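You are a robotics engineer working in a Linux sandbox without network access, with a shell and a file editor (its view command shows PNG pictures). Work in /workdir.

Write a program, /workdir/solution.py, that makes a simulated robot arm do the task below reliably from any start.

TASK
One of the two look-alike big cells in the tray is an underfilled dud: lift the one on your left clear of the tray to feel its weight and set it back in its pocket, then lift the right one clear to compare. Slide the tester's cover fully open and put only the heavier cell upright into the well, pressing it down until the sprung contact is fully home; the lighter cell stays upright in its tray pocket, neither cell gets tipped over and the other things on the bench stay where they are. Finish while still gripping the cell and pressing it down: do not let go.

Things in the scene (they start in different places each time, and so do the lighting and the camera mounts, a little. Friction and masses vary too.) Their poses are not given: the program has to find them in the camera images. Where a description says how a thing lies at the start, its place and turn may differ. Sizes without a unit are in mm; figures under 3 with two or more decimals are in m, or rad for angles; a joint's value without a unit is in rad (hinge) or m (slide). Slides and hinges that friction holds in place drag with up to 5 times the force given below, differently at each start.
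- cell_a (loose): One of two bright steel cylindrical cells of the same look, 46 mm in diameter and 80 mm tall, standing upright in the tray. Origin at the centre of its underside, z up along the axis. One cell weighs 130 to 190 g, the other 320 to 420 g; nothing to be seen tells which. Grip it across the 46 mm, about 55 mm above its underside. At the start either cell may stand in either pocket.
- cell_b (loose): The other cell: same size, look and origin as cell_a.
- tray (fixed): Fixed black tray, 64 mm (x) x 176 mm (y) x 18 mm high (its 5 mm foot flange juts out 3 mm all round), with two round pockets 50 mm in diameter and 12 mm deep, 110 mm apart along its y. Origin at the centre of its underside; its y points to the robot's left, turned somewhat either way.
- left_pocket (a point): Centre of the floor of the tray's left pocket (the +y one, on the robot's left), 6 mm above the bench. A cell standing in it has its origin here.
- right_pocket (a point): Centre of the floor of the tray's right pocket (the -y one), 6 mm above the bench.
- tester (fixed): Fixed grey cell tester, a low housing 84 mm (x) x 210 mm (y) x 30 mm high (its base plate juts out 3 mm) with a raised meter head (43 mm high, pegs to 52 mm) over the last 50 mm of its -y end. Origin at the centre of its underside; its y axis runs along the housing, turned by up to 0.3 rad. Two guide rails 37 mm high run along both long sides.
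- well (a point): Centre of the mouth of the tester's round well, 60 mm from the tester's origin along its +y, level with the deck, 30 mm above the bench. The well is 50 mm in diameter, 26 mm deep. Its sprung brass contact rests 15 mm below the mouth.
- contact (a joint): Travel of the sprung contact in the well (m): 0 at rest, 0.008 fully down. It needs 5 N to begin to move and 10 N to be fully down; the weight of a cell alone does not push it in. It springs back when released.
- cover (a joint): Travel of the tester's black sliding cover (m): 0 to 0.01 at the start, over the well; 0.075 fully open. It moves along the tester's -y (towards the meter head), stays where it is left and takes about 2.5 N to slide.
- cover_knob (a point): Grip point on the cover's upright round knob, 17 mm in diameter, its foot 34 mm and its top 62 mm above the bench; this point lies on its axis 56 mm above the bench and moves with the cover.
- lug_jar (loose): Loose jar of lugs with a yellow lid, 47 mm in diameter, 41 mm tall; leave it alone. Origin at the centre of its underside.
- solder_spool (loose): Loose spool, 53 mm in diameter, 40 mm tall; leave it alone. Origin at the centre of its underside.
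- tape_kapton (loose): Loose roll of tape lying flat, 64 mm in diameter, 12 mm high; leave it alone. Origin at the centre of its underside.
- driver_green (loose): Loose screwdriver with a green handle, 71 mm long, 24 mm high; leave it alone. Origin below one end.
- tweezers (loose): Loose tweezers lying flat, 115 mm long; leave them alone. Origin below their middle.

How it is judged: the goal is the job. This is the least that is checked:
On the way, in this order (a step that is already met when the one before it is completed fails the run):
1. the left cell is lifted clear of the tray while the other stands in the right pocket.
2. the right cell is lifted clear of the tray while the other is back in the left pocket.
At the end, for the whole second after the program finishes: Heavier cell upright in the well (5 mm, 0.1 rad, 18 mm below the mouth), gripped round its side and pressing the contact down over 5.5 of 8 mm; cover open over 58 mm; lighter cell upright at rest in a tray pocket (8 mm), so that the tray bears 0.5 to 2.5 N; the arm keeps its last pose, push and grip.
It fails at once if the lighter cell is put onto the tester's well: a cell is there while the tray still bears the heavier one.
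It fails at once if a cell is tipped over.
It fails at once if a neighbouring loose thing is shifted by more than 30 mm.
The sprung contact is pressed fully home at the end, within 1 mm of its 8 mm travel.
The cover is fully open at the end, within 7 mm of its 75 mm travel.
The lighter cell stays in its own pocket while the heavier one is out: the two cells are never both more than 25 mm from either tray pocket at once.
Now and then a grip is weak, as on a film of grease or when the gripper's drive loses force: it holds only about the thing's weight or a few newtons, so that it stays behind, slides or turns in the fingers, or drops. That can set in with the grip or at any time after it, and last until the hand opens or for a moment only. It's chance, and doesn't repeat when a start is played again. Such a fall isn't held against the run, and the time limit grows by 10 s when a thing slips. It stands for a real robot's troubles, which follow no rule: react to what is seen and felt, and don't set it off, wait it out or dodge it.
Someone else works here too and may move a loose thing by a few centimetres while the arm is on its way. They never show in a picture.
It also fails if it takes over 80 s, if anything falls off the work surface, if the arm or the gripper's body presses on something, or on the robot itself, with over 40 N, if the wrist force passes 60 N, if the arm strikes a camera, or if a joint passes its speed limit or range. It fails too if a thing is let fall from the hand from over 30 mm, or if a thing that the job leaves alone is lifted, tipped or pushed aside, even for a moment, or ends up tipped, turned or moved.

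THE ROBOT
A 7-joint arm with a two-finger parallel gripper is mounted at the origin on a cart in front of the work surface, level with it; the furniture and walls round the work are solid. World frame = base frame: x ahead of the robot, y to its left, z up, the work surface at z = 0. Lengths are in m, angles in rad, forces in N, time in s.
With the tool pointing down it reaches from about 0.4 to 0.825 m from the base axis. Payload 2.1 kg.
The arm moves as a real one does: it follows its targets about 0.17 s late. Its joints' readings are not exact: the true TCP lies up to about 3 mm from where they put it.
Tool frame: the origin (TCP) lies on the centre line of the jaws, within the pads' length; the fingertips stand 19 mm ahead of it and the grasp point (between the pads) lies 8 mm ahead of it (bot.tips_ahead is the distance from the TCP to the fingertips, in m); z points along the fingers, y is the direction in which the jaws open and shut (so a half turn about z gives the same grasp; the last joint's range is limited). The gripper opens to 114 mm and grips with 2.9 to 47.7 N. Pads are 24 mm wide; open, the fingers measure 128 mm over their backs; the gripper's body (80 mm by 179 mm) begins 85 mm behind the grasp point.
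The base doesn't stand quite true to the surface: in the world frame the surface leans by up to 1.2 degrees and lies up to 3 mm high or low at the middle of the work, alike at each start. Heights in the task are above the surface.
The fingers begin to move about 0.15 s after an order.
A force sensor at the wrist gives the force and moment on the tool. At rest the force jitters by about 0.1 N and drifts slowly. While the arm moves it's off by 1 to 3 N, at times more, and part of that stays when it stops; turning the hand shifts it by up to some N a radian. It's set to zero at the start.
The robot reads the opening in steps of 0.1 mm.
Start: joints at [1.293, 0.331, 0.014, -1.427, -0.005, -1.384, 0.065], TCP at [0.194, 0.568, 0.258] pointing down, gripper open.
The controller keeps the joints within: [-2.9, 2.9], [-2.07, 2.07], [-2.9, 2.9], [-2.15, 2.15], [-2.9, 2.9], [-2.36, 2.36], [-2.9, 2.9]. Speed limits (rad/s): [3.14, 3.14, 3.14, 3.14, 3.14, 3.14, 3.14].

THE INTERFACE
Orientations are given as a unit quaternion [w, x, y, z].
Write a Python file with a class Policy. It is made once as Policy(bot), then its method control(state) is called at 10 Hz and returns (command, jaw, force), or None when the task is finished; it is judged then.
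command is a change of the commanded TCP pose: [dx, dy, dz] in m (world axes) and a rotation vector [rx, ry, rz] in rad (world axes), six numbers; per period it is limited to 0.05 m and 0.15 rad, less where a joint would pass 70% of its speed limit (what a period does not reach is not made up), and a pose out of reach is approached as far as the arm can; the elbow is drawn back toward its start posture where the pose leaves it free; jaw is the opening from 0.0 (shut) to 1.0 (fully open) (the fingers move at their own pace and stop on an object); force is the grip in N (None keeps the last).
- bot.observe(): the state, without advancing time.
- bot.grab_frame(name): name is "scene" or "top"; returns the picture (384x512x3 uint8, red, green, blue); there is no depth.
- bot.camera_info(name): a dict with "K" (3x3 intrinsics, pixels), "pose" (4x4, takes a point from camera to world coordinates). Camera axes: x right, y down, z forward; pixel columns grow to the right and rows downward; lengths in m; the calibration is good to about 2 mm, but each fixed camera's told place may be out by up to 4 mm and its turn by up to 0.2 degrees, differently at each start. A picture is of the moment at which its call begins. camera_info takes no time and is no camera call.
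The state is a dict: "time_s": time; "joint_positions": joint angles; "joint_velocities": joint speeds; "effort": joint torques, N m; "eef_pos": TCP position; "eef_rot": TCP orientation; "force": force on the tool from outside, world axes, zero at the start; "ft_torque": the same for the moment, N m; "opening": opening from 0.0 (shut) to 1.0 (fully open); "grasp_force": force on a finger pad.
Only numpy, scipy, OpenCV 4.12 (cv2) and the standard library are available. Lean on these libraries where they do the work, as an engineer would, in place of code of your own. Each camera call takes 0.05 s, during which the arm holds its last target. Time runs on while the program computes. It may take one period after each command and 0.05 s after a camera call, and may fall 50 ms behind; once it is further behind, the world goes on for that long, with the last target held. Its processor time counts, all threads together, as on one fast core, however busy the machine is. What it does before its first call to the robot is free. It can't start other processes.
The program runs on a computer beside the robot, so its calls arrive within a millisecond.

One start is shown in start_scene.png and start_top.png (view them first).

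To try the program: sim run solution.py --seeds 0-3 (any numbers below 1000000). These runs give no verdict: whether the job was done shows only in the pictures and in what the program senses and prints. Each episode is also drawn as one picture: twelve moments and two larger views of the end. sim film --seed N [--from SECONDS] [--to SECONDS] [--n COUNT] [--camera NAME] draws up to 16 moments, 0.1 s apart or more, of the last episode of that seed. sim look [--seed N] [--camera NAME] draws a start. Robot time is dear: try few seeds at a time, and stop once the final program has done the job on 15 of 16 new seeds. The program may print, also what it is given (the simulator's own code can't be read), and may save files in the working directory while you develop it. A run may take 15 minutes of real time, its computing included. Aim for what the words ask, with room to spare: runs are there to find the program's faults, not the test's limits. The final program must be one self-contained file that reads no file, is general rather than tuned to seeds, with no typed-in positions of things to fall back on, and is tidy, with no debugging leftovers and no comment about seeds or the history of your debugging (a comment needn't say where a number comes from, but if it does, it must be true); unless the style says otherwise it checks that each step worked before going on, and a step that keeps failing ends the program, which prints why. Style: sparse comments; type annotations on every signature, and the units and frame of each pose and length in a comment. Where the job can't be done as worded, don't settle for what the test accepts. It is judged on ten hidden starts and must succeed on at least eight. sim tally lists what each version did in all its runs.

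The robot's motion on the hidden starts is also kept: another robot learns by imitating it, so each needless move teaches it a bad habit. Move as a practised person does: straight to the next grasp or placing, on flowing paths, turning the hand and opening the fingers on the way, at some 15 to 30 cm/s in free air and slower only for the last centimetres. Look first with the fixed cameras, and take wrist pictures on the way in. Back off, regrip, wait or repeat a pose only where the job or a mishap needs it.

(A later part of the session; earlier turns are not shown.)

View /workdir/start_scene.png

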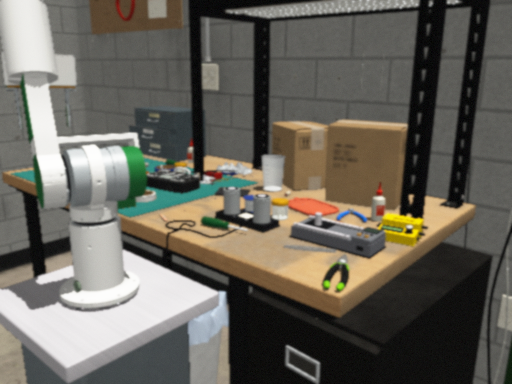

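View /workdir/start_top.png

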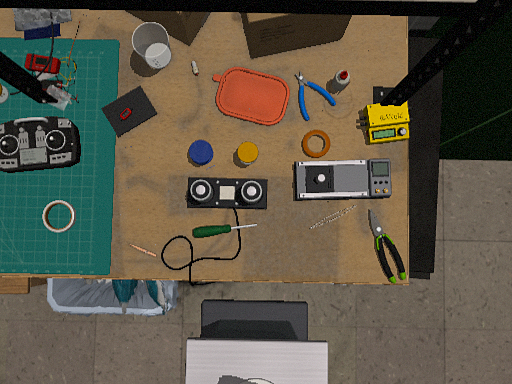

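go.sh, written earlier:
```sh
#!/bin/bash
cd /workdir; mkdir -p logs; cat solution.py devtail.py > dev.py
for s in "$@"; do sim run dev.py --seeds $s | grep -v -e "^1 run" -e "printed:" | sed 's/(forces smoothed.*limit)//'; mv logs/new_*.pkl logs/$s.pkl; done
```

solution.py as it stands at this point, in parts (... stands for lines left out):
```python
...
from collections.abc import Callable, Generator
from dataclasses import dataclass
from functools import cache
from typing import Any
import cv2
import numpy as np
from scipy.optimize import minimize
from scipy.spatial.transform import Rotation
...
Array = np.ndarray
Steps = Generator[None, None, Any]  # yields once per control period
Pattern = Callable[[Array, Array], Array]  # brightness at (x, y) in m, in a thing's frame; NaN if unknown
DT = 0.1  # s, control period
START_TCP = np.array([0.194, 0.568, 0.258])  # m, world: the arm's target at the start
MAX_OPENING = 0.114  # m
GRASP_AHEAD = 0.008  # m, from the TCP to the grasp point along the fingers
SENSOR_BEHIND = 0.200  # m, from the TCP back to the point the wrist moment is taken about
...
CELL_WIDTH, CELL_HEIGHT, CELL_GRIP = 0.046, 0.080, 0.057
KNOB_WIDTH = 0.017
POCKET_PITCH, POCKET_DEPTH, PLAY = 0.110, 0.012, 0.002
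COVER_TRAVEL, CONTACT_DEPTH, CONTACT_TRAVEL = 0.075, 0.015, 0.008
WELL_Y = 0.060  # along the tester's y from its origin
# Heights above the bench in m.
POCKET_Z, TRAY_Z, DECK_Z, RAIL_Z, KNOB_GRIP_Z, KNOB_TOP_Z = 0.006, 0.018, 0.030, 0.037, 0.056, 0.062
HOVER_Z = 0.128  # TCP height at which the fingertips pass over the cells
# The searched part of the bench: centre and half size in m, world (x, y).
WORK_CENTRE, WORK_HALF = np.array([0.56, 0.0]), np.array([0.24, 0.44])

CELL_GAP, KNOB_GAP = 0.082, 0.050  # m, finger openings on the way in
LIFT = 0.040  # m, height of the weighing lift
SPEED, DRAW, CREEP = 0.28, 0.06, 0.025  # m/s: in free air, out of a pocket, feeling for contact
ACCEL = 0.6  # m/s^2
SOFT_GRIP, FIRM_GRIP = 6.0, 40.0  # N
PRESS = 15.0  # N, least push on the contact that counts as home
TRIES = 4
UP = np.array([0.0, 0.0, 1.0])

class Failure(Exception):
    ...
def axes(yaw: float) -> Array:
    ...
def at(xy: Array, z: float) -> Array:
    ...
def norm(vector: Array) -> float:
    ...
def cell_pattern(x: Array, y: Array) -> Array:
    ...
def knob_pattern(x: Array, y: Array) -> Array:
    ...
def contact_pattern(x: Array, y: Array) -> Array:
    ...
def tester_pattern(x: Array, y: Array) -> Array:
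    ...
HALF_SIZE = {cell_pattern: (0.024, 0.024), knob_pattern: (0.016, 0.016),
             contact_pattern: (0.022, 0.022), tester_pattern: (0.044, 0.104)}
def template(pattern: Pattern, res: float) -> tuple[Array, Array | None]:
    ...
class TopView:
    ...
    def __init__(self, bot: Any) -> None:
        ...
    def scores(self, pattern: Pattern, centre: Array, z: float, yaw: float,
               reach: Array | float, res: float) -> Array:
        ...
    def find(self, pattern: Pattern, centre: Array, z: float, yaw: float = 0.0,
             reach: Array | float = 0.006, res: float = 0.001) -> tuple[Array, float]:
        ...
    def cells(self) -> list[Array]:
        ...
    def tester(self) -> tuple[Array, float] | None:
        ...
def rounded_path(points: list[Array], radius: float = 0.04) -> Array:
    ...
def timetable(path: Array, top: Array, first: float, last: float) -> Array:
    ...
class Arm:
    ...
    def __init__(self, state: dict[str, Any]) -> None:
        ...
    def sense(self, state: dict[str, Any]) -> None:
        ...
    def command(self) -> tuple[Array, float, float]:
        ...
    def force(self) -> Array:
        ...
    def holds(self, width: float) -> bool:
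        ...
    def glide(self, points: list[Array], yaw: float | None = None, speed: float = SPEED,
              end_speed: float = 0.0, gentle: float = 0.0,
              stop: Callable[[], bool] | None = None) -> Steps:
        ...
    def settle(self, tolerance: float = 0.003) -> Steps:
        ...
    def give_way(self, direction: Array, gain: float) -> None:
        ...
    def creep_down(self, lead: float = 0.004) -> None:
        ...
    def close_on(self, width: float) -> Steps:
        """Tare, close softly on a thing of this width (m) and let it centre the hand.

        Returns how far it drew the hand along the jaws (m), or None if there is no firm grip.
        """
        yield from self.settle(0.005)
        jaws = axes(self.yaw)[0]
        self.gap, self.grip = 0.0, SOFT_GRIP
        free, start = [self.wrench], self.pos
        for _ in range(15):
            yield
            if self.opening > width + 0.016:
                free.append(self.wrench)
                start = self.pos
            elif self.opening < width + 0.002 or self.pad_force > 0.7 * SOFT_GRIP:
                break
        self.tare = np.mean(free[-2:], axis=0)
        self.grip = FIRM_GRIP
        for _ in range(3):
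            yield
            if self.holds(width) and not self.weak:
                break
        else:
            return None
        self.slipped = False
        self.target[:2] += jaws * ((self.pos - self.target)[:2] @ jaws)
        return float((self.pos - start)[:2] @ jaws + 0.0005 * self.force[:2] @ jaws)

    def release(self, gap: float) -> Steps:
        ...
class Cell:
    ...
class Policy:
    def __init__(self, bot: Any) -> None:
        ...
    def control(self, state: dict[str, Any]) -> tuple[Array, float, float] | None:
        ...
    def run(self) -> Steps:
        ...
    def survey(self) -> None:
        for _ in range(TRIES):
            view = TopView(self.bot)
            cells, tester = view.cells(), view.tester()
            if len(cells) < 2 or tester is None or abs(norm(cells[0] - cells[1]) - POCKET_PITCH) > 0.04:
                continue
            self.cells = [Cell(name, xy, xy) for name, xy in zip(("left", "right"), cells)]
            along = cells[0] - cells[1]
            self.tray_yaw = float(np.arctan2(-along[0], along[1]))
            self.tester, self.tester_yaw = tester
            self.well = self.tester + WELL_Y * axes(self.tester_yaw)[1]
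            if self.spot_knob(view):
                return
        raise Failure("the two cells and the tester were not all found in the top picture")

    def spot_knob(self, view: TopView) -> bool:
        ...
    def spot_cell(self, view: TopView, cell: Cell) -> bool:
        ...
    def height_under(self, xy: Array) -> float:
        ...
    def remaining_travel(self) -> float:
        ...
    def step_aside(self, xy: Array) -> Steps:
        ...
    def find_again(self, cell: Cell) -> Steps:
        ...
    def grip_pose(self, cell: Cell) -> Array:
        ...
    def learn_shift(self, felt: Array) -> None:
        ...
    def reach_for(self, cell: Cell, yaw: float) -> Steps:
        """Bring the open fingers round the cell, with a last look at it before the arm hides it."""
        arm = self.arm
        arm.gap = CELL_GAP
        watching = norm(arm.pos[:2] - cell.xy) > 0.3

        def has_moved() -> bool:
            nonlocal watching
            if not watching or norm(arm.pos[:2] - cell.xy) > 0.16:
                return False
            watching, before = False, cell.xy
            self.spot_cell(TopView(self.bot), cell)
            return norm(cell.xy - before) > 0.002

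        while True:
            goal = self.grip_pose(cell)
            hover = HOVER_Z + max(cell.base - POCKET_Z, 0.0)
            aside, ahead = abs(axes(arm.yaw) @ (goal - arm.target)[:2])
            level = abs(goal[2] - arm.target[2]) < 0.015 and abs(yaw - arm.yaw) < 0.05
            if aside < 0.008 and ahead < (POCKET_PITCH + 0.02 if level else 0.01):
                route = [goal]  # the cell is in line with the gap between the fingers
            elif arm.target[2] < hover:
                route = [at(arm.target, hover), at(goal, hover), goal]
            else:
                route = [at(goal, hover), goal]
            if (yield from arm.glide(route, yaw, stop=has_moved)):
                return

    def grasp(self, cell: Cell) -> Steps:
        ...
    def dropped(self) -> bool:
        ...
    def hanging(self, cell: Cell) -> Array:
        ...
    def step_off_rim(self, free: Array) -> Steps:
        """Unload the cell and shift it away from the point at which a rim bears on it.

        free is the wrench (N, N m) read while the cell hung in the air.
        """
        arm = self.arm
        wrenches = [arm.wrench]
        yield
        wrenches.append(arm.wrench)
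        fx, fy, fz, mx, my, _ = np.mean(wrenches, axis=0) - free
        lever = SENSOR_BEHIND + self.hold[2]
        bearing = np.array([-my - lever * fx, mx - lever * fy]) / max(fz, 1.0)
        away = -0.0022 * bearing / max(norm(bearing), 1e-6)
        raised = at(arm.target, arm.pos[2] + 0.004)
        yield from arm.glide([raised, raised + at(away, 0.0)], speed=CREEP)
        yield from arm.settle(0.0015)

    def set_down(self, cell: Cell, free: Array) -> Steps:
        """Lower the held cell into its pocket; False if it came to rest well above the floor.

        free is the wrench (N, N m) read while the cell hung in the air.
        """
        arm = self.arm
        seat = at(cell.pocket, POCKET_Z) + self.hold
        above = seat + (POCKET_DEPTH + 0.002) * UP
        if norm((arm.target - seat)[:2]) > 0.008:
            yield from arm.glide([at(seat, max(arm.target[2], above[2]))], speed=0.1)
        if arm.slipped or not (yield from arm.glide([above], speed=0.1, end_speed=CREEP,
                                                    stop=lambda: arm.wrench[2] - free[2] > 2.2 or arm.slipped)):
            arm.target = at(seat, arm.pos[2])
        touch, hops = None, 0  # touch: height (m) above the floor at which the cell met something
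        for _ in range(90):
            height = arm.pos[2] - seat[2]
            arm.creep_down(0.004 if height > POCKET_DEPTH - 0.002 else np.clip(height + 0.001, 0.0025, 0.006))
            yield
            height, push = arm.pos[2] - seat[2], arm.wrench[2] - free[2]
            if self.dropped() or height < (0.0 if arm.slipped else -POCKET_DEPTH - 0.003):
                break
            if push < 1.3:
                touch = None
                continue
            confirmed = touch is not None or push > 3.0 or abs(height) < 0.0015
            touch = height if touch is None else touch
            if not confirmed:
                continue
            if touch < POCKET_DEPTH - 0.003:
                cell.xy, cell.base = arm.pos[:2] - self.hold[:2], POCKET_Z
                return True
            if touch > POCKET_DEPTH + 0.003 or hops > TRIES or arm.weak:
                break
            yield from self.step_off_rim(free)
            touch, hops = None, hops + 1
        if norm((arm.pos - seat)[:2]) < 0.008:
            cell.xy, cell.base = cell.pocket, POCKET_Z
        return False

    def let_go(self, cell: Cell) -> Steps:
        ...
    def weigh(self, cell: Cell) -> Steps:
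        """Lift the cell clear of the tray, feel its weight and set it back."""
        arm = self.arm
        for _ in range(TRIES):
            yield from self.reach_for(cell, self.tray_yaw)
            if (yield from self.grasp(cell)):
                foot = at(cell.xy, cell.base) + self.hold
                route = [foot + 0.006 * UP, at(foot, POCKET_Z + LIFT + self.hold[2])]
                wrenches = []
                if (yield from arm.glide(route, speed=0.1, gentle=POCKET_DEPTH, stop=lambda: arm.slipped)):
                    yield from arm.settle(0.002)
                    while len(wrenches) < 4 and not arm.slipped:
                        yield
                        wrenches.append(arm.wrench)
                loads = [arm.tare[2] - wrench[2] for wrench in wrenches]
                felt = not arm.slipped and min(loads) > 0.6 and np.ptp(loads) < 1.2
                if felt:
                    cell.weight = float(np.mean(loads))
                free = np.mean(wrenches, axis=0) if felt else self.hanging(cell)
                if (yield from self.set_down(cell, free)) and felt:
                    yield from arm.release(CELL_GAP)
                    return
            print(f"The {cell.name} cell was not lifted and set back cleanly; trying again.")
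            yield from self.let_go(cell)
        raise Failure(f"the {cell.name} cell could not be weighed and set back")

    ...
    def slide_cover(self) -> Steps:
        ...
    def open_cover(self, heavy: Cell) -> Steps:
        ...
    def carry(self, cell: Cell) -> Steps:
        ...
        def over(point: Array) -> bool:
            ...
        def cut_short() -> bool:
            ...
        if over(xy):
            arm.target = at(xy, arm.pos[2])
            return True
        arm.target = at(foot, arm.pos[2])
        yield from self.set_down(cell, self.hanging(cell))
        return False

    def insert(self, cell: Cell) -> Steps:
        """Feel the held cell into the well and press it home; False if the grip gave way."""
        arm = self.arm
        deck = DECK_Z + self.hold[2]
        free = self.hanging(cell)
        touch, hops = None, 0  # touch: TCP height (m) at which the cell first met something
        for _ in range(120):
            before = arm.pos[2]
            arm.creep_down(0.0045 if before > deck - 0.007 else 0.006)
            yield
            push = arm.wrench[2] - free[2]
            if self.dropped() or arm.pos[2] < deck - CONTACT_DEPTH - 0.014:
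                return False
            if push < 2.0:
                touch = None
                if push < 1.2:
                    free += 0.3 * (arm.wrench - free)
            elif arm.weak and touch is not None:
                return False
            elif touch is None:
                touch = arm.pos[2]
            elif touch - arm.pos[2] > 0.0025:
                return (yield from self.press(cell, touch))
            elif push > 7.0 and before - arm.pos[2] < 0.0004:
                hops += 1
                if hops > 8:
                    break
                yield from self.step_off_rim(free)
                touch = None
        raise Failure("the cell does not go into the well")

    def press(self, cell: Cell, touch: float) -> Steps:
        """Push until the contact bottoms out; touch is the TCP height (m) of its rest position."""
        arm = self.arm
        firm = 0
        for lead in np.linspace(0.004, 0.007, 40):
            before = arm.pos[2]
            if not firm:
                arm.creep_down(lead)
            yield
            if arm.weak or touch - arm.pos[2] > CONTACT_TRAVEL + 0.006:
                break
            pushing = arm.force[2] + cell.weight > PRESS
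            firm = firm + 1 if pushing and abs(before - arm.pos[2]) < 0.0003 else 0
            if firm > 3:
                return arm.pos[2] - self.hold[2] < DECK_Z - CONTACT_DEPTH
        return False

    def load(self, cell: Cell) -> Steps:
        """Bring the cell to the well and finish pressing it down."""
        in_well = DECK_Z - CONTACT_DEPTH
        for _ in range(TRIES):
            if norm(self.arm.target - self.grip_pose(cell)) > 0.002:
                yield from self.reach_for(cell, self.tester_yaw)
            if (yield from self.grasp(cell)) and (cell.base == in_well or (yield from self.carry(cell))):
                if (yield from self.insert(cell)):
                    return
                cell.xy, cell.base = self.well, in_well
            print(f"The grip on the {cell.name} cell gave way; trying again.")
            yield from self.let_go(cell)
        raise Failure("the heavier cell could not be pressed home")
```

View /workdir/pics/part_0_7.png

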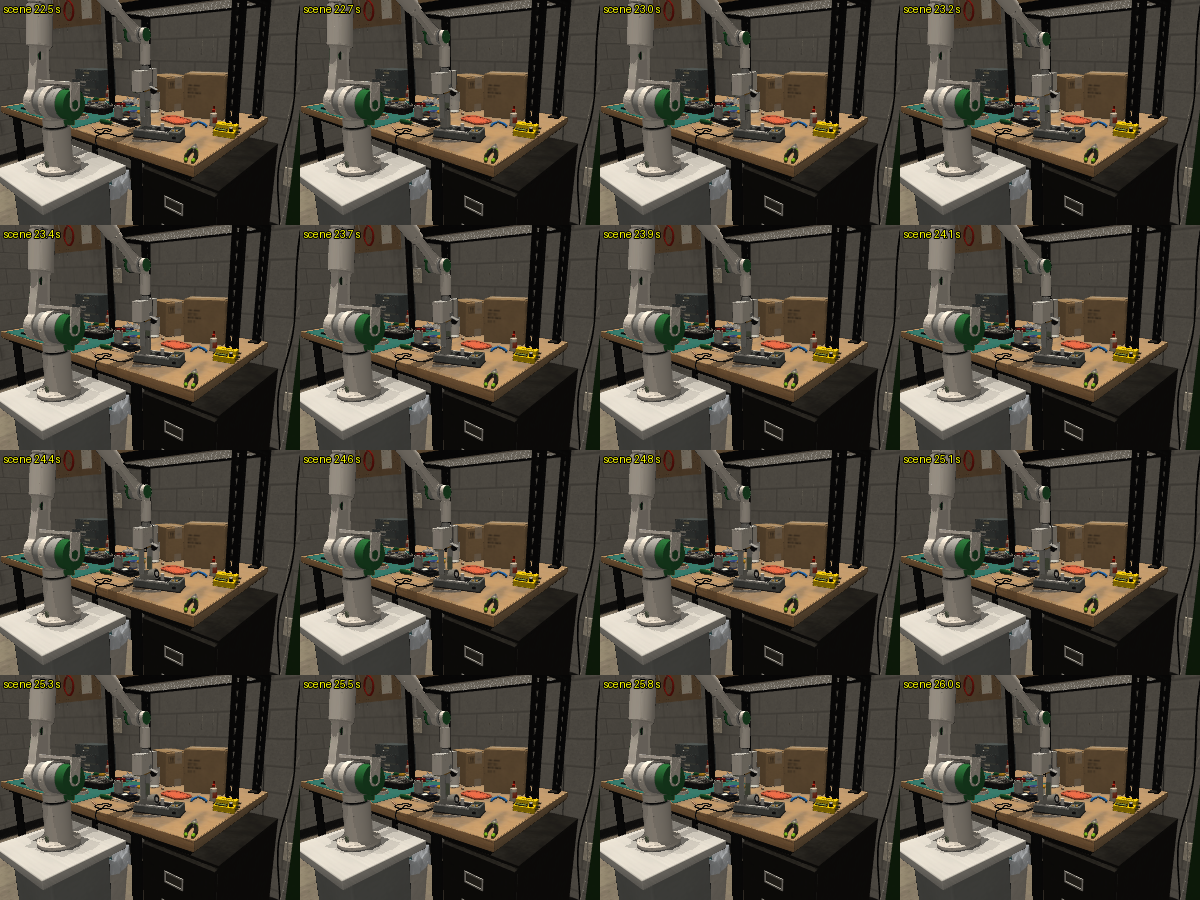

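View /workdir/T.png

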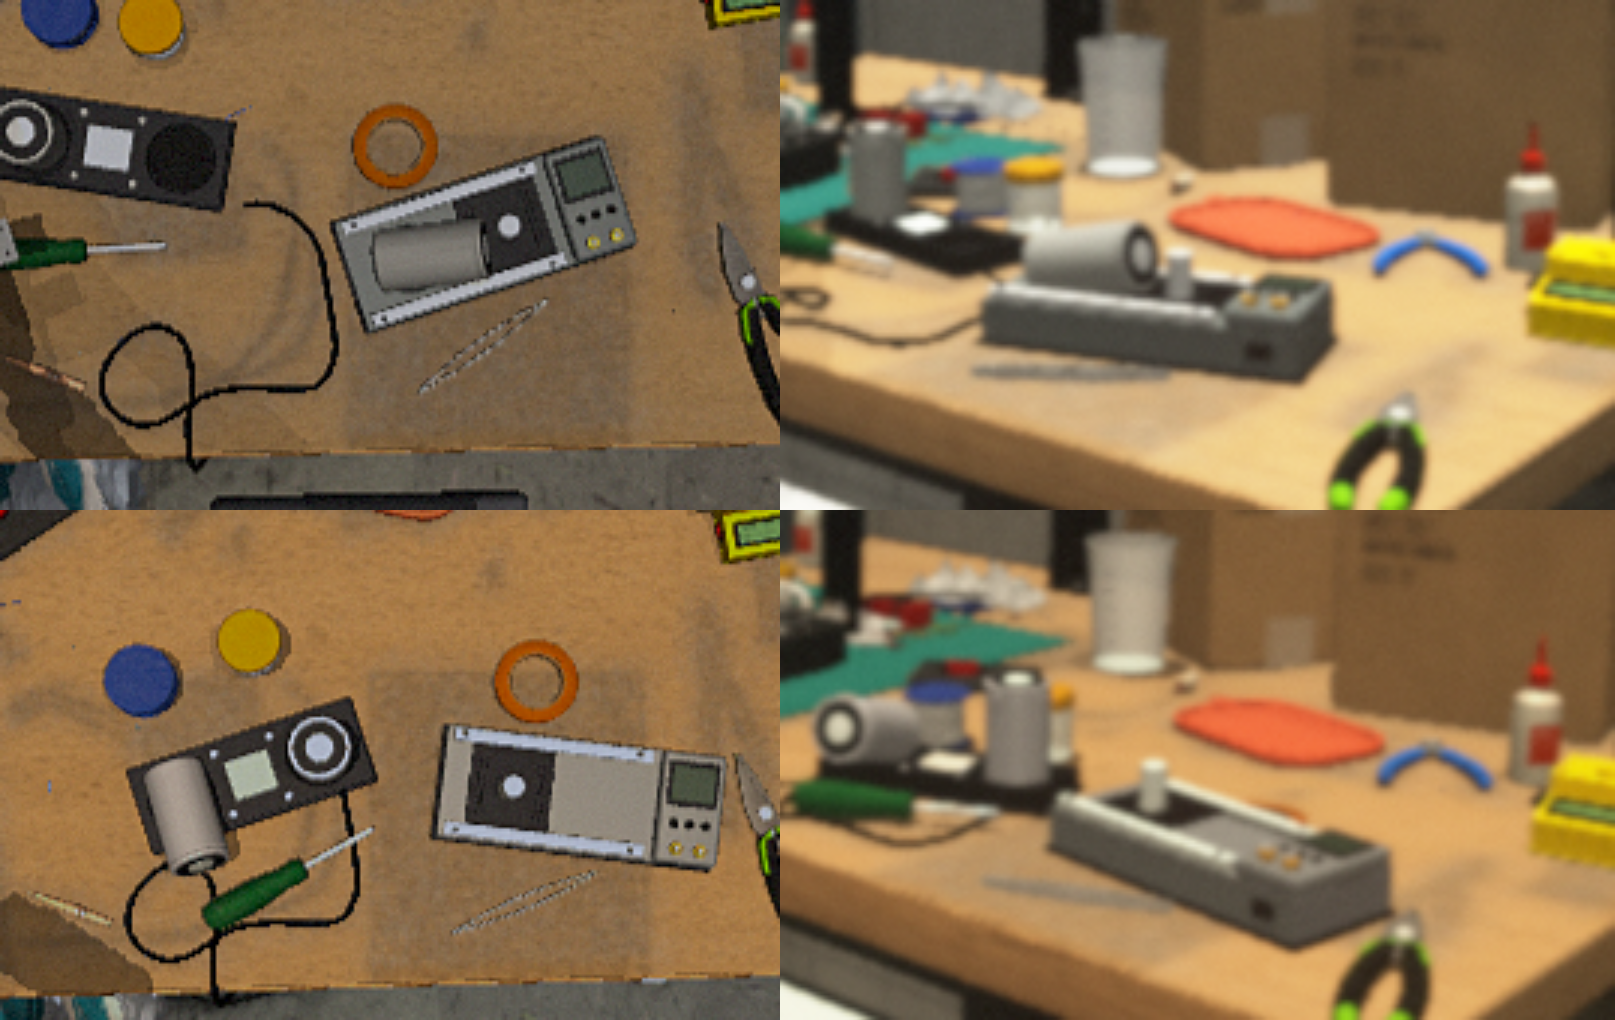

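```bash
cd /workdir; cat > pr.py <<'E'
import pickle,numpy as np,sys
from scipy.spatial.transform import Rotation as R
log,pics=pickle.load(open(sys.argv[1],"rb"))
t0,t1=map(float,sys.argv[2:4])
f=lambda a,w=6,p=1:" ".join(f"{x:{w}.{p}f}" for x in a)
for l in log:
  if t0<=l["time_s"]<=t1:
    z=R.from_quat(np.roll(l["eef_rot"],-1)).apply([0,0,1]); b=l["eef_pos"]+z*.065
    print(f'{l["time_s"]:5.2f} {l["tag"]:6s}',f(l["cmd"]*1e3),"| tcp",f((l["eef_pos"]-l["cmd"])*1e3,5),"| bot",f(b*1e3),"| tilt",f(z[:2]*1e3,5),"|",f(l["force"],5),"|",f(l["ft_torque"],5,2),"| %.1f %.1f"%(l["opening"]*114,l["grasp_force"]))
E
python3 pr.py logs/7.pkl 22.3 24.1; echo; python3 pr.py log_exp1.pkl 5.4 10.2;echo; python3 pr.py log_exp1.pkl 18.6 19.4; echo; python3 pr.py logs/8.pkl 3.2 4.6
```

```text
22.38 carry/glide    422.7   -9.2  108.1 | tcp   4.1   8.6  14.7 | bot  426.8   -0.6   57.9 | tilt   0.3   1.5 |  -1.9  -0.7  -2.5 | -0.10  0.22  0.01 | 45.5 40.0
22.48 carry/glide    422.6   -9.4  102.7 | tcp   1.1  -0.4  12.8 | bot  424.0   -9.7   50.4 | tilt   5.1   0.6 |  -0.7  -2.0  -3.1 | -0.27  0.04  0.01 | 45.5 40.0
22.57 load/insert    422.6   -9.4  102.7 | tcp  -0.0   0.4   5.5 | bot  422.9   -8.8   43.2 | tilt   5.2   3.3 |  -0.2  -0.4  -4.0 | -0.07  0.04  0.00 | 45.5 40.0
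22.68 load/insert    422.6   -9.4  102.7 | tcp   0.6   3.6   1.9 | bot  423.7   -5.4   39.6 | tilt   7.0   6.0 |  -0.5   2.5  -4.0 |  0.39  0.05 -0.01 | 45.5 40.0
22.77 load/insert    422.6   -9.4  100.1 | tcp   2.0   1.0   3.1 | bot  425.4   -8.1   38.1 | tilt  11.4   3.4 |   0.5  -0.2  -4.1 | -0.17 -0.08 -0.02 | 45.5 40.0
22.88 load/insert    422.6   -9.4   98.6 | tcp   1.0   0.5   2.5 | bot  424.1   -8.6   36.2 | tilt   8.2   3.2 |  -0.7   0.7  -3.6 | -0.01  0.04  0.01 | 45.5 40.0
22.98 load/insert    422.6   -9.4   96.7 | tcp   0.5   0.2   2.6 | bot  423.5   -9.0   34.2 | tilt   6.8   3.0 |  -0.8  -0.1  -3.7 | -0.03  0.05 -0.01 | 45.5 40.0
23.07 load/insert    422.6   -9.4   94.7 | tcp   0.3   0.0   2.6 | bot  423.4   -9.1   32.4 | tilt   6.4   2.9 |  -0.7   0.5  -3.8 | -0.03  0.01  0.00 | 45.5 40.0
23.18 load/insert    422.6   -9.4   92.9 | tcp   0.1  -0.1   2.5 | bot  423.1   -9.3   30.4 | tilt   5.8   2.8 |  -0.6   0.6  -3.6 | -0.02  0.03 -0.00 | 45.5 40.0
23.27 load/insert    422.6   -9.4   90.9 | tcp   0.0  -0.2   2.6 | bot  423.0   -9.4   28.5 | tilt   5.4   2.7 |  -0.4   0.2  -2.4 |  0.00  0.03 -0.01 | 45.5 40.0
23.38 load/insert    422.6   -9.4   89.0 | tcp   0.5  -0.6   3.1 | bot  423.5   -9.8   27.0 | tilt   6.3   2.0 |  -0.8  -0.2   0.2 | -0.11  0.06  0.00 | 45.5 40.0
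23.48 load/insert    422.6   -9.4   87.5 | tcp   1.3  -1.9   3.5 | bot  424.5  -11.4   26.0 | tilt   8.2  -1.5 |  -0.5  -0.4   2.2 | -0.20  0.06 -0.01 | 45.5 40.0
23.57 load/insert    422.6   -9.4   86.5 | tcp   2.0  -3.1   3.5 | bot  425.3  -12.6   25.0 | tilt  10.3  -2.3 |  -0.1  -1.0   7.0 | -0.17 -0.02  0.01 | 45.5 40.0
23.68 load/insert    422.6   -9.4   85.5 | tcp   2.2  -4.2   4.0 | bot  425.6  -13.6   24.5 | tilt  11.3  -1.3 |   0.1  -0.7  10.0 |  0.06  0.11  0.00 | 45.5 40.0
23.77 insert/press   422.6   -9.4   85.5 | tcp   2.3  -4.3   3.8 | bot  425.7  -13.8   24.3 | tilt  11.0  -1.8 |   0.2  -1.0  12.9 |  0.00  0.11  0.00 | 45.5 40.0
23.88 insert/press   422.6   -9.4   85.5 | tcp   2.4  -4.4   3.7 | bot  425.7  -13.9   24.2 | tilt  10.9  -1.9 |   0.2  -1.0  13.6 |  0.01  0.11 -0.01 | 45.5 40.0
23.98 insert/press   422.6   -9.4   85.5 | tcp   2.9  -5.4   2.0 | bot  426.4  -15.0   22.5 | tilt  13.9  -3.4 |   1.7  -2.7   3.7 | -0.66 -0.45 -0.01 | 46.1 2.9
24.07 let_go/releas  425.5  -14.8   87.5 | tcp   0.0  -0.2  -0.2 | bot  426.5  -15.1   22.3 | tilt  13.6  -2.8 |   2.1  -3.1   7.0 | -0.62 -0.47 -0.02 | 45.7 39.9

 5.40 close   446.2  207.7   69.0 | tcp   1.7  -2.2   2.1 | bot  448.2  205.7    6.1 | tilt   3.6   1.7 |  -2.4  -0.3  -0.1 | -0.04  0.09  0.01 | 76.9 0.0
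 5.50 close   446.2  207.7   69.0 | tcp   1.6  -2.2   1.9 | bot  448.1  205.7    5.9 | tilt   3.3   1.6 |  -2.4  -0.5  -0.0 | -0.04  0.08  0.00 | 65.1 0.0
 5.60 close   446.2  207.7   69.0 | tcp   1.3  -2.3   2.0 | bot  447.7  205.5    6.0 | tilt   2.2   1.1 |  -2.6  -0.3   0.4 | -0.03  0.11 -0.01 | 51.8 0.0
 5.70 close   446.2  207.7   69.0 | tcp  -0.0  -3.0   2.1 | bot  446.1  204.7    6.1 | tilt  -1.4  -0.6 |  -1.7  -0.3  -0.2 | -0.04  0.20 -0.01 | 46.1 5.0
 5.80 close   446.2  207.7   69.0 | tcp  -0.1  -2.9   2.1 | bot  446.1  204.8    6.1 | tilt  -0.9  -0.2 |  -3.1  -0.8  -0.6 | -0.12  0.32 -0.00 | 46.1 5.0
 5.90 close   446.2  207.7   69.0 | tcp  -0.1  -2.9   2.1 | bot  446.1  204.9    6.1 | tilt  -0.5   0.2 |  -3.6  -1.2  -0.5 | -0.16  0.49  0.00 | 46.1 5.0
 6.00 close   446.2  207.7   69.0 | tcp  -0.0  -2.8   2.1 | bot  446.2  204.9    6.1 | tilt  -0.2   0.5 |  -4.1  -1.2  -0.6 | -0.22  0.63  0.01 | 46.1 5.0
 6.10 close   446.2  207.7   69.0 | tcp   0.1  -2.8   2.3 | bot  446.4  205.0    6.3 | tilt   0.3   0.7 |  -4.9  -1.2   0.2 | -0.27  0.77 -0.00 | 46.1 5.0
 6.20 close   446.2  207.7   69.0 | tcp   0.3  -2.7   2.4 | bot  446.6  205.1    6.4 | tilt   0.9   0.9 |  -5.5  -1.6   0.7 | -0.30  0.92 -0.01 | 46.0 5.0
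 6.30 close   446.2  207.7   69.0 | tcp   0.4  -2.7   2.6 | bot  446.7  205.1    6.6 | tilt   1.3   1.1 |  -6.2  -1.9   1.1 | -0.37  1.06 -0.02 | 46.0 5.0
 6.40 close   446.2  207.7   69.0 | tcp   0.5  -2.6   2.6 | bot  446.8  205.2    6.6 | tilt   1.5   1.2 |  -6.8  -2.1   1.7 | -0.42  1.19  0.01 | 46.0 5.0
 6.50 firm    446.2  207.7   69.0 | tcp   0.5  -2.6   2.6 | bot  446.8  205.2    6.6 | tilt   1.3   1.2 |  -7.1  -2.1   1.6 | -0.47  1.30  0.01 | 45.8 25.0
 6.60 firm    446.2  207.7   69.0 | tcp   0.5  -2.7   2.6 | bot  446.9  205.1    6.6 | tilt   1.4   1.1 |  -7.0  -2.2   1.8 | -0.45  1.30  0.01 | 45.8 25.0
 6.70 firm    446.2  207.7   69.0 | tcp   0.5  -2.6   2.6 | bot  446.8  205.2    6.6 | tilt   1.4   1.2 |  -7.0  -2.1   1.8 | -0.46  1.29 -0.00 | 45.8 25.0
 6.80 firm    446.2  207.7   69.0 | tcp   0.6  -2.7   2.7 | bot  446.9  205.1    6.7 | tilt   1.4   1.1 |  -7.0  -2.1   1.9 | -0.45  1.27 -0.02 | 45.8 25.0
 6.90 firm    446.2  207.7   69.0 | tcp   0.5  -2.7   2.6 | bot  446.8  205.2    6.6 | tilt   1.4   1.2 |  -7.2  -2.2   1.9 | -0.45  1.29 -0.00 | 45.8 25.0
 7.00 firm    446.2  207.7   69.0 | tcp   0.5  -2.6   2.6 | bot  446.8  205.2    6.6 | tilt   1.4   1.2 |  -7.1  -1.9   1.8 | -0.45  1.28 -0.00 | 45.8 25.0
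 7.20 lift    446.2  207.7   70.7 | tcp   0.5  -2.6   1.0 | bot  446.9  205.2    6.7 | tilt   1.5   1.2 |  -6.9  -2.0   0.6 | -0.46  1.26  0.01 | 45.8 25.0
 7.30 lift    446.2  207.7   74.9 | tcp   0.5  -2.6  -3.0 | bot  446.9  205.2    6.9 | tilt   1.9   1.5 |  -6.1  -1.9  -2.8 | -0.41  1.12  0.01 | 45.8 25.0
 7.40 lift    446.2  207.7   80.8 | tcp   0.4  -2.7  -6.6 | bot  446.8  205.1    9.2 | tilt   3.0   1.7 |  -4.3  -0.9  -2.0 | -0.18  0.61  0.00 | 45.8 25.0
 7.50 lift    446.2  207.7   87.2 | tcp   0.4  -2.7  -7.8 | bot  446.8  205.1   14.4 | tilt   2.9   1.6 |  -4.5  -0.9  -1.9 | -0.21  0.69  0.02 | 45.8 25.0
 7.60 lift    446.2  207.7   93.1 | tcp   3.8  -1.5  -6.7 | bot  450.8  206.5   21.4 | tilt  11.4   4.9 |  -2.0  -0.4  -1.8 | -0.04  0.07  0.01 | 45.8 25.0
 7.70 lift    446.2  207.7   97.3 | tcp   5.0  -0.6  -4.0 | bot  452.1  207.5   28.3 | tilt  13.9   6.9 |  -2.3  -0.0  -1.8 | -0.01  0.09 -0.01 | 45.8 25.0
 7.80 lift    446.2  207.7   99.0 | tcp   3.2  -1.6  -1.2 | bot  450.0  206.5   32.8 | tilt   8.7   4.3 |  -2.0  -0.0  -1.4 | -0.04  0.08  0.01 | 45.8 25.0
 7.90 hold    446.2  207.7   99.0 | tcp   2.6  -1.8   1.5 | bot  449.3  206.2   35.5 | tilt   7.0   3.6 |  -2.1  -0.1  -1.2 | -0.04  0.08  0.00 | 45.8 25.0
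 8.00 hold    446.2  207.7   99.0 | tcp   2.7  -1.7   2.5 | bot  449.4  206.3   36.5 | tilt   7.3   3.8 |  -2.2  -0.4  -1.5 | -0.04  0.10 -0.00 | 45.8 25.0
 8.10 hold    446.2  207.7   99.0 | tcp   2.9  -1.6   2.7 | bot  449.6  206.4   36.7 | tilt   7.9   4.1 |  -1.7  -0.1  -1.4 | -0.01  0.05 -0.00 | 45.8 25.0
 8.20 hold    446.2  207.7   99.0 | tcp   2.4  -1.8   2.8 | bot  449.0  206.1   36.8 | tilt   6.4   3.3 |  -2.1  -0.4  -1.6 | -0.01  0.09 -0.00 | 45.8 25.0
 8.30 hold    446.2  207.7   99.0 | tcp   2.4  -1.8   2.8 | bot  449.0  206.1   36.8 | tilt   6.2   3.3 |  -2.0  -0.4  -1.6 | -0.02  0.08 -0.01 | 45.8 25.0
 8.40 hold    446.2  207.7   99.0 | tcp   2.3  -1.8   2.9 | bot  448.9  206.1   36.9 | tilt   5.9   3.2 |  -2.2  -0.5  -1.4 | -0.04  0.08 -0.01 | 45.8 25.0
 8.50 hold    446.2  207.7   99.0 | tcp   2.3  -1.8   3.0 | bot  448.9  206.2   37.0 | tilt   5.8   3.1 |  -2.0  -0.3  -1.5 | -0.03  0.09 -0.01 | 45.8 25.0
 8.60 hold    446.2  207.7   99.0 | tcp   2.3  -1.8   3.1 | bot  448.9  206.1   37.1 | tilt   5.8   3.1 |  -2.1  -0.4  -1.4 | -0.04  0.09 -0.01 | 45.8 25.0
 8.70 hold    446.2  207.7   99.0 | tcp   2.4  -1.7   3.1 | bot  449.0  206.2   37.1 | tilt   5.8   3.2 |  -2.1  -0.4  -1.5 | -0.02  0.08 -0.01 | 45.8 25.0
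 8.80 hold    446.2  207.7   99.0 | tcp   2.4  -1.7   3.2 | bot  449.0  206.2   37.2 | tilt   5.9   3.2 |  -2.1  -0.4  -1.5 | -0.03  0.09 -0.00 | 45.8 25.0
 9.00 lower   446.2  207.7   98.0 | tcp   2.5  -1.7   4.3 | bot  449.1  206.3   37.3 | tilt   6.0   3.3 |  -2.2  -0.4  -1.5 | -0.02  0.09  0.01 | 45.8 25.0
 9.10 lower   446.2  207.7   95.2 | tcp   2.7  -1.6   7.0 | bot  449.3  206.4   37.2 | tilt   6.3   3.6 |  -2.4  -0.4  -1.4 | -0.04  0.12 -0.01 | 45.8 25.0
 9.20 lower   446.2  207.7   91.2 | tcp   3.2  -1.3  10.2 | bot  450.0  206.8   36.4 | tilt   9.0   5.1 |  -2.2  -0.6  -1.2 | -0.03  0.11 -0.01 | 45.8 25.0
 9.30 lower   446.2  207.7   86.5 | tcp   2.9  -1.5  11.5 | bot  449.7  206.5   33.0 | tilt   8.8   4.7 |  -2.2  -0.6  -1.5 | -0.03  0.08  0.00 | 45.8 25.0
 9.40 lower   446.2  207.7   81.5 | tcp   2.6  -1.9  11.6 | bot  449.3  206.1   28.1 | tilt   7.7   3.6 |  -2.6  -0.5  -1.0 | -0.05  0.08 -0.00 | 45.8 25.0
 9.50 lower   446.2  207.7   76.8 | tcp   2.3  -1.9  11.0 | bot  448.9  206.0   22.8 | tilt   6.4   3.2 |  -2.3  -0.3  -1.5 | -0.04  0.09  0.00 | 45.8 25.0
 9.60 lower   446.2  207.7   72.8 | tcp   2.1  -2.1  10.4 | bot  448.7  205.7   18.2 | tilt   5.2   2.1 |  -2.4  -1.0   7.1 |  0.05  0.08  0.01 | 45.8 25.0
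 9.70 lower   446.2  207.7   70.0 | tcp   1.7  -2.3  11.5 | bot  448.2  205.4   16.5 | tilt   3.1   0.4 |  -6.7  -2.0  22.8 | -0.02  0.39  0.00 | 45.8 25.1
 9.80 lower   446.2  207.7   69.0 | tcp   1.7  -2.4  12.3 | bot  448.1  205.3   16.3 | tilt   2.4  -0.2 | -10.2  -2.7  30.9 | -0.40  1.58  0.01 | 45.8 25.0
 9.90 w       446.2  207.7   69.0 | tcp   1.7  -2.5  12.2 | bot  448.1  205.3   16.2 | tilt   2.2   0.4 | -12.6  -2.9  35.9 | -0.40  2.11  0.03 | 45.8 25.0
10.00 w       446.2  207.7   69.0 | tcp   1.7  -2.5  12.2 | bot  448.1  205.3   16.2 | tilt   2.6   0.8 | -13.0  -3.2  36.2 | -0.44  2.22  0.03 | 45.8 25.0
10.10 w       446.2  207.7   69.0 | tcp   1.7  -2.5  12.2 | bot  448.1  205.3   16.2 | tilt   2.9   1.1 | -13.1  -3.2  36.4 | -0.46  2.24  0.03 | 45.8 25.0
10.20 w       446.2  207.7   69.0 | tcp   1.7  -2.5  12.2 | bot  448.1  205.3   16.2 | tilt   3.0   1.2 | -13.1  -3.2  36.4 | -0.47  2.23  0.03 | 45.8 25.0

18.60 lower   467.2  100.3   81.5 | tcp   3.1  -1.8  11.9 | bot  470.9   98.7   28.4 | tilt   8.7   3.4 |  -2.7  -0.0  -3.1 | -0.05  0.08  0.02 | 45.8 24.9
18.70 lower   467.2  100.3   76.8 | tcp   2.6  -1.9  11.2 | bot  470.3   98.6   23.0 | tilt   7.1   3.1 |  -1.9  -0.6  -3.3 | -0.05  0.10  0.01 | 45.8 24.9
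18.80 lower   467.2  100.3   72.8 | tcp   2.3  -2.1  10.3 | bot  469.9   98.4   18.1 | tilt   5.5   2.4 |  -4.1  -0.2   8.3 |  0.16 -0.09  0.01 | 45.8 25.0
18.90 lower   467.2  100.3   70.0 | tcp   2.4  -2.1  12.8 | bot  469.9   98.2   17.8 | tilt   4.2   0.8 |  -7.0  -0.8  24.9 |  0.05  0.87  0.02 | 45.8 25.0
19.00 lower   467.2  100.3   69.0 | tcp   2.4  -2.3  13.6 | bot  469.9   98.1   17.6 | tilt   4.2   0.9 | -11.5  -1.4  35.4 |  0.04  1.67  0.06 | 45.9 25.0
19.10 w       467.2  100.3   69.0 | tcp   6.2  -2.3  13.8 | bot  474.2   98.1   17.8 | tilt  12.5   2.8 |  -8.9  -0.5  31.7 |  0.09  1.35  0.02 | 45.8 24.9
19.20 w       467.2  100.3   69.0 | tcp   7.2  -2.3  13.9 | bot  475.3   98.1   17.9 | tilt  14.2   1.7 |  -9.4  -0.3  33.0 |  0.06  1.48 -0.00 | 45.8 24.9
19.30 w       467.2  100.3   69.0 | tcp   7.2  -2.3  13.9 | bot  475.3   98.1   17.9 | tilt  14.1   2.2 |  -9.9  -0.2  33.4 |  0.05  1.56  0.03 | 45.8 24.9
19.40 w       467.2  100.3   69.0 | tcp   7.2  -2.3  13.9 | bot  475.3   98.1   17.9 | tilt  14.0   2.5 | -10.0  -0.4  33.5 |  0.04  1.58  0.04 | 45.8 24.9

 3.21 grasp/close_   426.9  174.2   71.0 | tcp  -0.1   0.1  -0.2 | bot  427.2  174.5    5.8 | tilt   5.5   3.1 |   1.8  -0.4   0.2 | -0.02 -0.00  0.03 | 53.9 0.0
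 3.31 grasp/close_   426.9  174.2   71.0 | tcp   0.2   0.2  -0.2 | bot  427.5  174.6    5.8 | tilt   6.2   3.5 |   2.0  -0.4   0.4 | -0.02 -0.04  0.05 | 46.0 6.0
 3.41 grasp/close_   426.9  174.2   71.0 | tcp   0.2   0.2  -0.2 | bot  427.6  174.6    5.8 | tilt   6.1   3.5 |   2.0  -0.6   1.1 | -0.03 -0.03  0.05 | 45.5 40.0
 3.51 weigh/glide    427.2  174.3   74.2 | tcp  -0.0   0.1  -3.4 | bot  427.5  174.6    5.8 | tilt   6.0   3.3 |   2.3  -0.3   0.9 |  0.04 -0.14  0.03 | 45.5 40.0
 3.61 weigh/glide    427.2  174.4   80.4 | tcp  -1.3  -0.6  -9.6 | bot  426.0  173.8    5.9 | tilt   2.2   1.0 |   1.7  -0.5  -2.5 |  0.12 -0.42  0.05 | 45.5 40.0
 3.71 weigh/glide    427.2  174.4   88.0 | tcp  -1.3  -0.8 -13.9 | bot  426.0  173.7    9.2 | tilt   2.1   0.9 |   5.3   0.6  -4.9 |  0.40 -0.82  0.03 | 45.5 40.0
 3.81 weigh/glide    427.2  174.4   98.4 | tcp  -1.5  -0.9 -16.8 | bot  425.7  173.5   16.6 | tilt   0.9   0.7 |   5.1   0.9  -5.0 |  0.31 -0.49  0.02 | 45.5 40.0
 3.91 weigh/glide    427.2  174.4  107.6 | tcp  -6.1  -2.8 -17.4 | bot  420.3  171.3   25.1 | tilt -11.8  -4.5 |   0.5  -1.5  -4.0 | -0.14  0.31  0.02 | 45.5 40.0
 4.01 weigh/glide    427.2  174.4  110.8 | tcp  -2.3  -0.9 -10.9 | bot  424.8  173.5   34.9 | tilt  -0.5   0.5 |   1.1  -0.3  -3.4 | -0.02  0.03  0.03 | 45.5 40.0
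 4.11 weigh/settle   427.2  174.4  110.8 | tcp  -0.1   0.0  -4.0 | bot  427.4  174.7   41.8 | tilt   5.5   3.3 |   1.3  -0.5  -3.8 |  0.02  0.02  0.02 | 45.5 40.0
 4.21 weigh/settle   427.2  174.4  110.8 | tcp  -0.5  -0.5  -1.4 | bot  427.0  174.0   44.3 | tilt   4.4   2.0 |   1.1  -0.7  -0.3 | -0.05  0.03  0.01 | 46.8 0.0
 4.31 weigh/set_do   427.2  174.4  106.8 | tcp   0.9   0.0   3.9 | bot  428.6  174.6   45.7 | tilt   8.1   3.5 |   2.6  -0.3  -0.0 |  0.00 -0.05  0.03 | 47.4 0.0
 4.41 weigh/set_do   427.2  174.4  106.7 | tcp  -0.3  -0.1   3.8 | bot  427.1  174.5   45.6 | tilt   4.3   2.5 |   1.2  -0.3   1.9 |  0.02  0.14  0.01 | 47.5 0.8
 4.51 let_go/releas  426.9  174.3  110.6 | tcp   2.2   1.6   0.1 | bot  429.8  176.3   45.7 | tilt  11.0   6.0 |   1.9  -0.4   4.8 |  0.04  0.14  0.02 | 47.5 2.1
```

```bash
cd /workdir; (cat solution.py; echo 'FAULTS=[]'; cat devtail.py; cat <<'E'
_R=Policy
class Policy(_R):
    def insert(s,cell):
        a=s.arm; c=a.target.copy(); U,V=axes(a.yaw)
        for du,dv in [(0,3),(0,5),(0,7),(0,-3),(0,-5),(3,0),(5,0),(-3,0),(-5,0)]:
            p=c+at((du*U+dv*V)*1e-3,-.003)
            yield from a.glide([at(a.target,p[2]),p],speed=.05)
            for _ in range(5): yield
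            free=a.wrench.copy(); print("offset",du,dv); n=0
            for _ in range(22):
                a.creep_down(.0045); yield
                w=a.wrench-free; L=SENSOR_BEHIND+s.hold[2]; b=np.array([-w[4]-L*w[0],w[3]-L*w[1]])/max(w[2],1)
                if w[2]>1: print("  z %.1f uv %s F %s %.1f r %s"%((a.pos[2]-s.hold[2])*1e3,(axes(a.yaw)@(a.pos-c)[:2]*1e3).round(1),(axes(a.yaw)@w[:2]).round(1),w[2],(axes(a.yaw)@b*1e3).round(0)))
                n+=w[2]>9
                if n>3 or a.pos[2]-s.hold[2]<.019: print("  end %.1f"%((a.pos[2]-s.hold[2])*1e3),(axes(a.yaw)@(a.pos-c)[:2]*1e3).round(1));break
        return True
E
) > probe.py; sim run probe.py --seeds 7; rm logs/new_*
```

```text
seed 7: ran (41.92 s, 0.22 s of it while the program computed)
  peaks (forces smoothed over 0.04 s; joint_speed as a share of its limit): {'wrist_N': 21.51, 'joint_speed': 0.29}
  printed:
    The left cell was not lifted and set back cleanly; trying again.
    Left cell 1.65 N, right cell 3.91 N.
    offset 0 3
      end 17.2 [-0.2  2.9]
    offset 0 5
      z 27.3 uv [0.6 4.4] F [-0.2 -0.9] 5.6 r [-2. 43.]
      z 27.1 uv [0.7 4. ] F [-0.2 -1.2] 13.1 r [-0. 27.]
      z 26.8 uv [0.7 3.5] F [-1.6 -0.6] 18.2 r [ 7. 22.]
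      z 26.6 uv [0.6 3.2] F [-1.6 -0.4] 19.8 r [ 3. 23.]
      z 26.5 uv [0.6 2.9] F [-1.8 -0.2] 20.4 r [ 1. 24.]
      end 26.5 [0.6 2.9]
    offset 0 7
      z 28.8 uv [0.9 6.9] F [-0.   0.1] 4.0 r [1. 9.]
      z 28.6 uv [0.9 6.4] F [-0.3 -0.5] 12.3 r [ 6. 19.]
      z 28.3 uv [0.9 6. ] F [-1.4 -0.3] 17.7 r [ 5. 18.]
      z 28.2 uv [0.9 5.7] F [-1.9  0.2] 19.5 r [ 6. 17.]
      z 28.1 uv [0.9 5.6] F [-2.3  0.3] 20.8 r [ 6. 17.]
      end 28.1 [0.9 5.6]
    offset 0 -3
      z 28.8 uv [ 0.7 -3.2] F [-0.2  0.5] 3.5 r [ 13. -20.]
      z 28.4 uv [ 0.8 -2.6] F [-0.2 -0. ] 9.3 r [  5. -10.]
      z 27.1 uv [ 1.1 -2. ] F [-0.8  2. ] 14.4 r [ 14. -16.]
      z 27.0 uv [ 1.2 -1.9] F [-2.   2.5] 18.8 r [  9. -16.]
      z 26.9 uv [ 1.2 -1.8] F [-3.4  3.4] 23.4 r [ 11. -18.]
      end 26.9 [ 1.2 -1.8]
    offset 0 -5
      z 29.0 uv [ 0.6 -5.5] F [-0.2  0.8] 5.3 r [  5. -29.]
      z 28.7 uv [ 0.6 -4.9] F [-1.2  1.1] 14.0 r [  5. -22.]
      z 28.5 uv [ 0.7 -4.7] F [-2.8  2.3] 19.4 r [  6. -22.]
      z 28.5 uv [ 0.8 -4.6] F [-3.6  2.7] 22.1 r [  5. -20.]
      z 28.4 uv [ 1.  -4.7] F [-3.4  3. ] 22.5 r [  4. -25.]
      end 28.4 [ 1.  -4.7]
    offset 3 0
      z 28.8 uv [ 3.7 -0.5] F [0.1 0.4] 3.1 r [  6. -17.]
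      z 28.3 uv [ 3.6 -0.4] F [0.4 0.1] 2.6 r [-66. -31.]
      z 27.3 uv [ 3.4 -0.1] F [-1.9  1. ] 15.5 r [19. -7.]
      z 27.2 uv [ 3.4 -0.1] F [-3.2  1.5] 19.8 r [18. -7.]
      z 27.1 uv [ 3.4 -0.1] F [-4.6  2. ] 23.6 r [21. -8.]
      z 27.1 uv [ 3.4 -0.1] F [-4.9  2.1] 23.8 r [22. -9.]
      end 27.1 [ 3.4 -0.1]
    offset 5 0
      z 29.0 uv [ 5.8 -0. ] F [-0.1  0.5] 6.3 r [14. -7.]
      z 28.8 uv [5.8 0. ] F [-1.3  0.8] 15.4 r [19. -2.]
      z 28.8 uv [ 5.8 -0. ] F [-3.3  1.3] 21.2 r [21. -2.]
      z 28.7 uv [ 5.8 -0. ] F [-3.9  1.7] 23.0 r [19. -5.]
      z 28.7 uv [ 5.8 -0. ] F [-4.4  1.7] 23.7 r [19. -4.]
      end 28.7 [ 5.8 -0. ]
    offset -3 0
      z 27.3 uv [-3.   0.1] F [0.5 0.7] 7.6 r [-23. -15.]
      z 27.0 uv [-2.8  0.3] F [0.2 0.7] 15.5 r [-18.  -9.]
      z 26.8 uv [-2.7  0.3] F [-1.1  1.5] 21.1 r [-16.  -9.]
      z 26.6 uv [-2.6  0.3] F [-1.9  2. ] 23.5 r [-17.  -9.]
      z 26.6 uv [-2.6  0.3] F [-2.   2.2] 24.9 r [-18.  -9.]
      end 26.6 [-2.6  0.3]
    offset -5 0
      z 28.8 uv [-4.3 -0.2] F [0.5 0.4] 4.5 r [-41.  -9.]
      z 28.4 uv [-4.2 -0.1] F [0.5 0.2] 12.0 r [-21.  -6.]
      z 27.3 uv [-3.6  0.2] F [ 0.6 -0. ] 11.2 r [-27.   4.]
      z 27.1 uv [-3.5  0.3] F [-0.4  0.5] 17.0 r [-17.  -2.]
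      z 27.0 uv [-3.4  0.2] F [-0.9  1.2] 21.1 r [-21.  -5.]
      end 27.0 [-3.4  0.2]
    The right cell is pressed home in the well.
    hops [] shift [-2.6 -0.9] cover left 0.2 base z 27.0 F [-1.5  0.9 17. ] xy [ 0.422 -0.014]
seed 7 drawn, picture: /workdir/pics/film_28_7.png
1 run
```

```bash
cd /workdir; cat > e4.py <<'E'
exec(open("ed.py").read())
rep("CELL_GAP, KNOB_GAP = 0.082, 0.050  # m, finger openings on the way in\n","CELL_GAP, KNOB_GAP = 0.082, 0.050  # m, finger openings on the way in\nCAGE_GAP = 0.053  # m, opening for a regrip: too narrow for a cell to topple sideways\n")
rep("""        yield from self.settle(0.005)
        jaws = axes(self.yaw)[0]
""","""        untouched = min(width + 0.016, self.gap - 0.002)
        yield from self.settle(0.005 if self.gap > width + 0.016 else 0.001)
        jaws = axes(self.yaw)[0]
""")
rep("if self.opening > width + 0.016:","if self.opening > untouched:")
rep("""        arm.gap = CELL_GAP
        watching""","""        watching""")
rep("""                route = [goal]  # the cell is in line with the gap between the fingers
            elif arm.target[2] < hover:
                route = [at(arm.target, hover), at(goal, hover), goal]
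            else:
                route = [at(goal, hover), goal]
""","""                route = [goal]  # the cell is in line with the gap between the fingers
            else:
                arm.gap = CELL_GAP
                route = [at(arm.target, max(hover, arm.target[2])), at(goal, hover), goal]
""")
repfn("let_go",'''
    def let_go(self, cell: Cell, tries: int) -> Steps:
        """Loosen the hand after a mishap, or look for the cell if it has left the fingers."""
        if self.dropped():
            yield from self.find_again(cell)
        else:
            yield from self.arm.release(CELL_GAP if tries else CAGE_GAP)
''')
s=s.replace("self.let_go(cell)","self.let_go(cell, tries)")
rep("""        for _ in range(TRIES):
            yield from self.reach_for(cell, self.tray_yaw)""","""        for tries in range(TRIES):
            yield from self.reach_for(cell, self.tray_yaw)""")
rep("""        for _ in range(TRIES):
            if norm(self.arm.target""","""        for tries in range(TRIES):
            if norm(self.arm.target""")
rep("""            if touch > POCKET_DEPTH + 0.003 or hops > TRIES or arm.weak:
                break
""","""            if arm.weak:
                continue  # the fingers slide down the cell and keep it upright
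            if touch > POCKET_DEPTH + 0.003 or hops > TRIES:
                break
""")
rep("""        wrenches = [arm.wrench]
        yield
        wrenches.append(arm.wrench)
        fx, fy, fz, mx, my, _ = np.mean(wrenches, axis=0) - free
""","""        yield
        fx, fy, fz, mx, my, _ = arm.wrench - free
""")
a=s.index("    def insert("); b=s.index("    def load(")
s=s[:a]+'''    def insert(self, cell: Cell) -> Steps:
        """Feel the held cell into the well and press it home; False if the grip gave way."""
        arm = self.arm
        free = self.hanging(cell)
        touch, hops = None, 0  # touch: height (m) at which the cell met something
        height = arm.pos[2] - self.hold[2]  # m, of the cell's underside above the bench
        for _ in range(150):
            arm.creep_down(0.0042 if height > DECK_Z - 0.006 or touch is not None else 0.006)
            yield
            before, height = height, arm.pos[2] - self.hold[2]
            push = arm.wrench[2] - free[2]
            if self.dropped() or height < (DECK_Z - CONTACT_DEPTH if arm.weak else 0.0):
                return False
            if push < 2.0:
                touch = None
                if push < 1.2:
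                    free += 0.3 * (arm.wrench - free)
                continue
            touch = height if touch is None else touch
            if arm.weak:
                continue
            if height < DECK_Z - 0.6 * CONTACT_DEPTH or touch - height > 0.7 * CONTACT_TRAVEL:
                return (yield from self.press(cell, touch))
            if push > 6.0 and before - height < 0.0005:
                hops += 1
                if hops > 2 * TRIES:
                    break
                yield from self.step_off_rim(free)
                touch, height = None, arm.pos[2] - self.hold[2]
        raise Failure("the cell does not go into the well")

    def press(self, cell: Cell, touch: float) -> Steps:
        """Push until the contact, first met at the height touch (m), is hard against its stop."""
        arm = self.arm
        firm, height = 0, touch
        for lead in np.linspace(0.004, 0.007, 40):
            if not firm:
                arm.creep_down(lead)
            yield
            before, height = height, arm.pos[2] - self.hold[2]
            if arm.weak or touch - height > CONTACT_TRAVEL + 0.006:
                break
            pushing = arm.force[2] + cell.weight > PRESS
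            firm = firm + 1 if pushing and abs(before - height) < 0.0003 else 0
            if firm > 3:
                return height < DECK_Z - CONTACT_DEPTH
        return False

'''+s[b:]
open("solution.py","w").write(s)
E
python3 e4.py
F="rim well press" ./go.sh 7;  F="stay cstay well2" ./go.sh 8
```

```text
seed 7: ran (28.82 s, 0.22 s of it while the program computed)
  peaks : {'wrist_N': 28.46, 'joint_speed': 0.29}
    FAULT rim 4.4
    Left cell 1.58 N, right cell 3.87 N.
    FAULT well 19.3
    FAULT press 24.7
    The grip on the right cell gave way; trying again.
    The right cell is pressed home in the well.
    hops ['weigh@5.7', 'load@22.6'] shift [-1.5  0.1] cover left -4.5 base z 6.7 F [-5.6  1.1 27.8] xy [ 0.425 -0.008]
seed 7 drawn, picture: /workdir/pics/film_29_7.png
seed 8: ran (30.86 s, 0.21 s of it while the program computed)
  peaks : {'wrist_N': 30.35, 'joint_speed': 0.34}
    FAULT stay 3.6
    The left cell was not lifted and set back cleanly; trying again.
    Left cell 4.14 N, right cell 1.62 N.
    The grip on the left cell gave way; trying again.
    FAULT cstay 20.8
    FAULT well2 21.3
    The left cell is pressed home in the well.
    hops ['load@25.3', 'load@26.7'] shift [ 5.1 -0.3] cover left 3.1 base z 7.2 F [-6.   2.1 29.7] xy [ 0.429 -0.07 ]
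seed 8 drawn, picture: /workdir/pics/film_30_8.png
```

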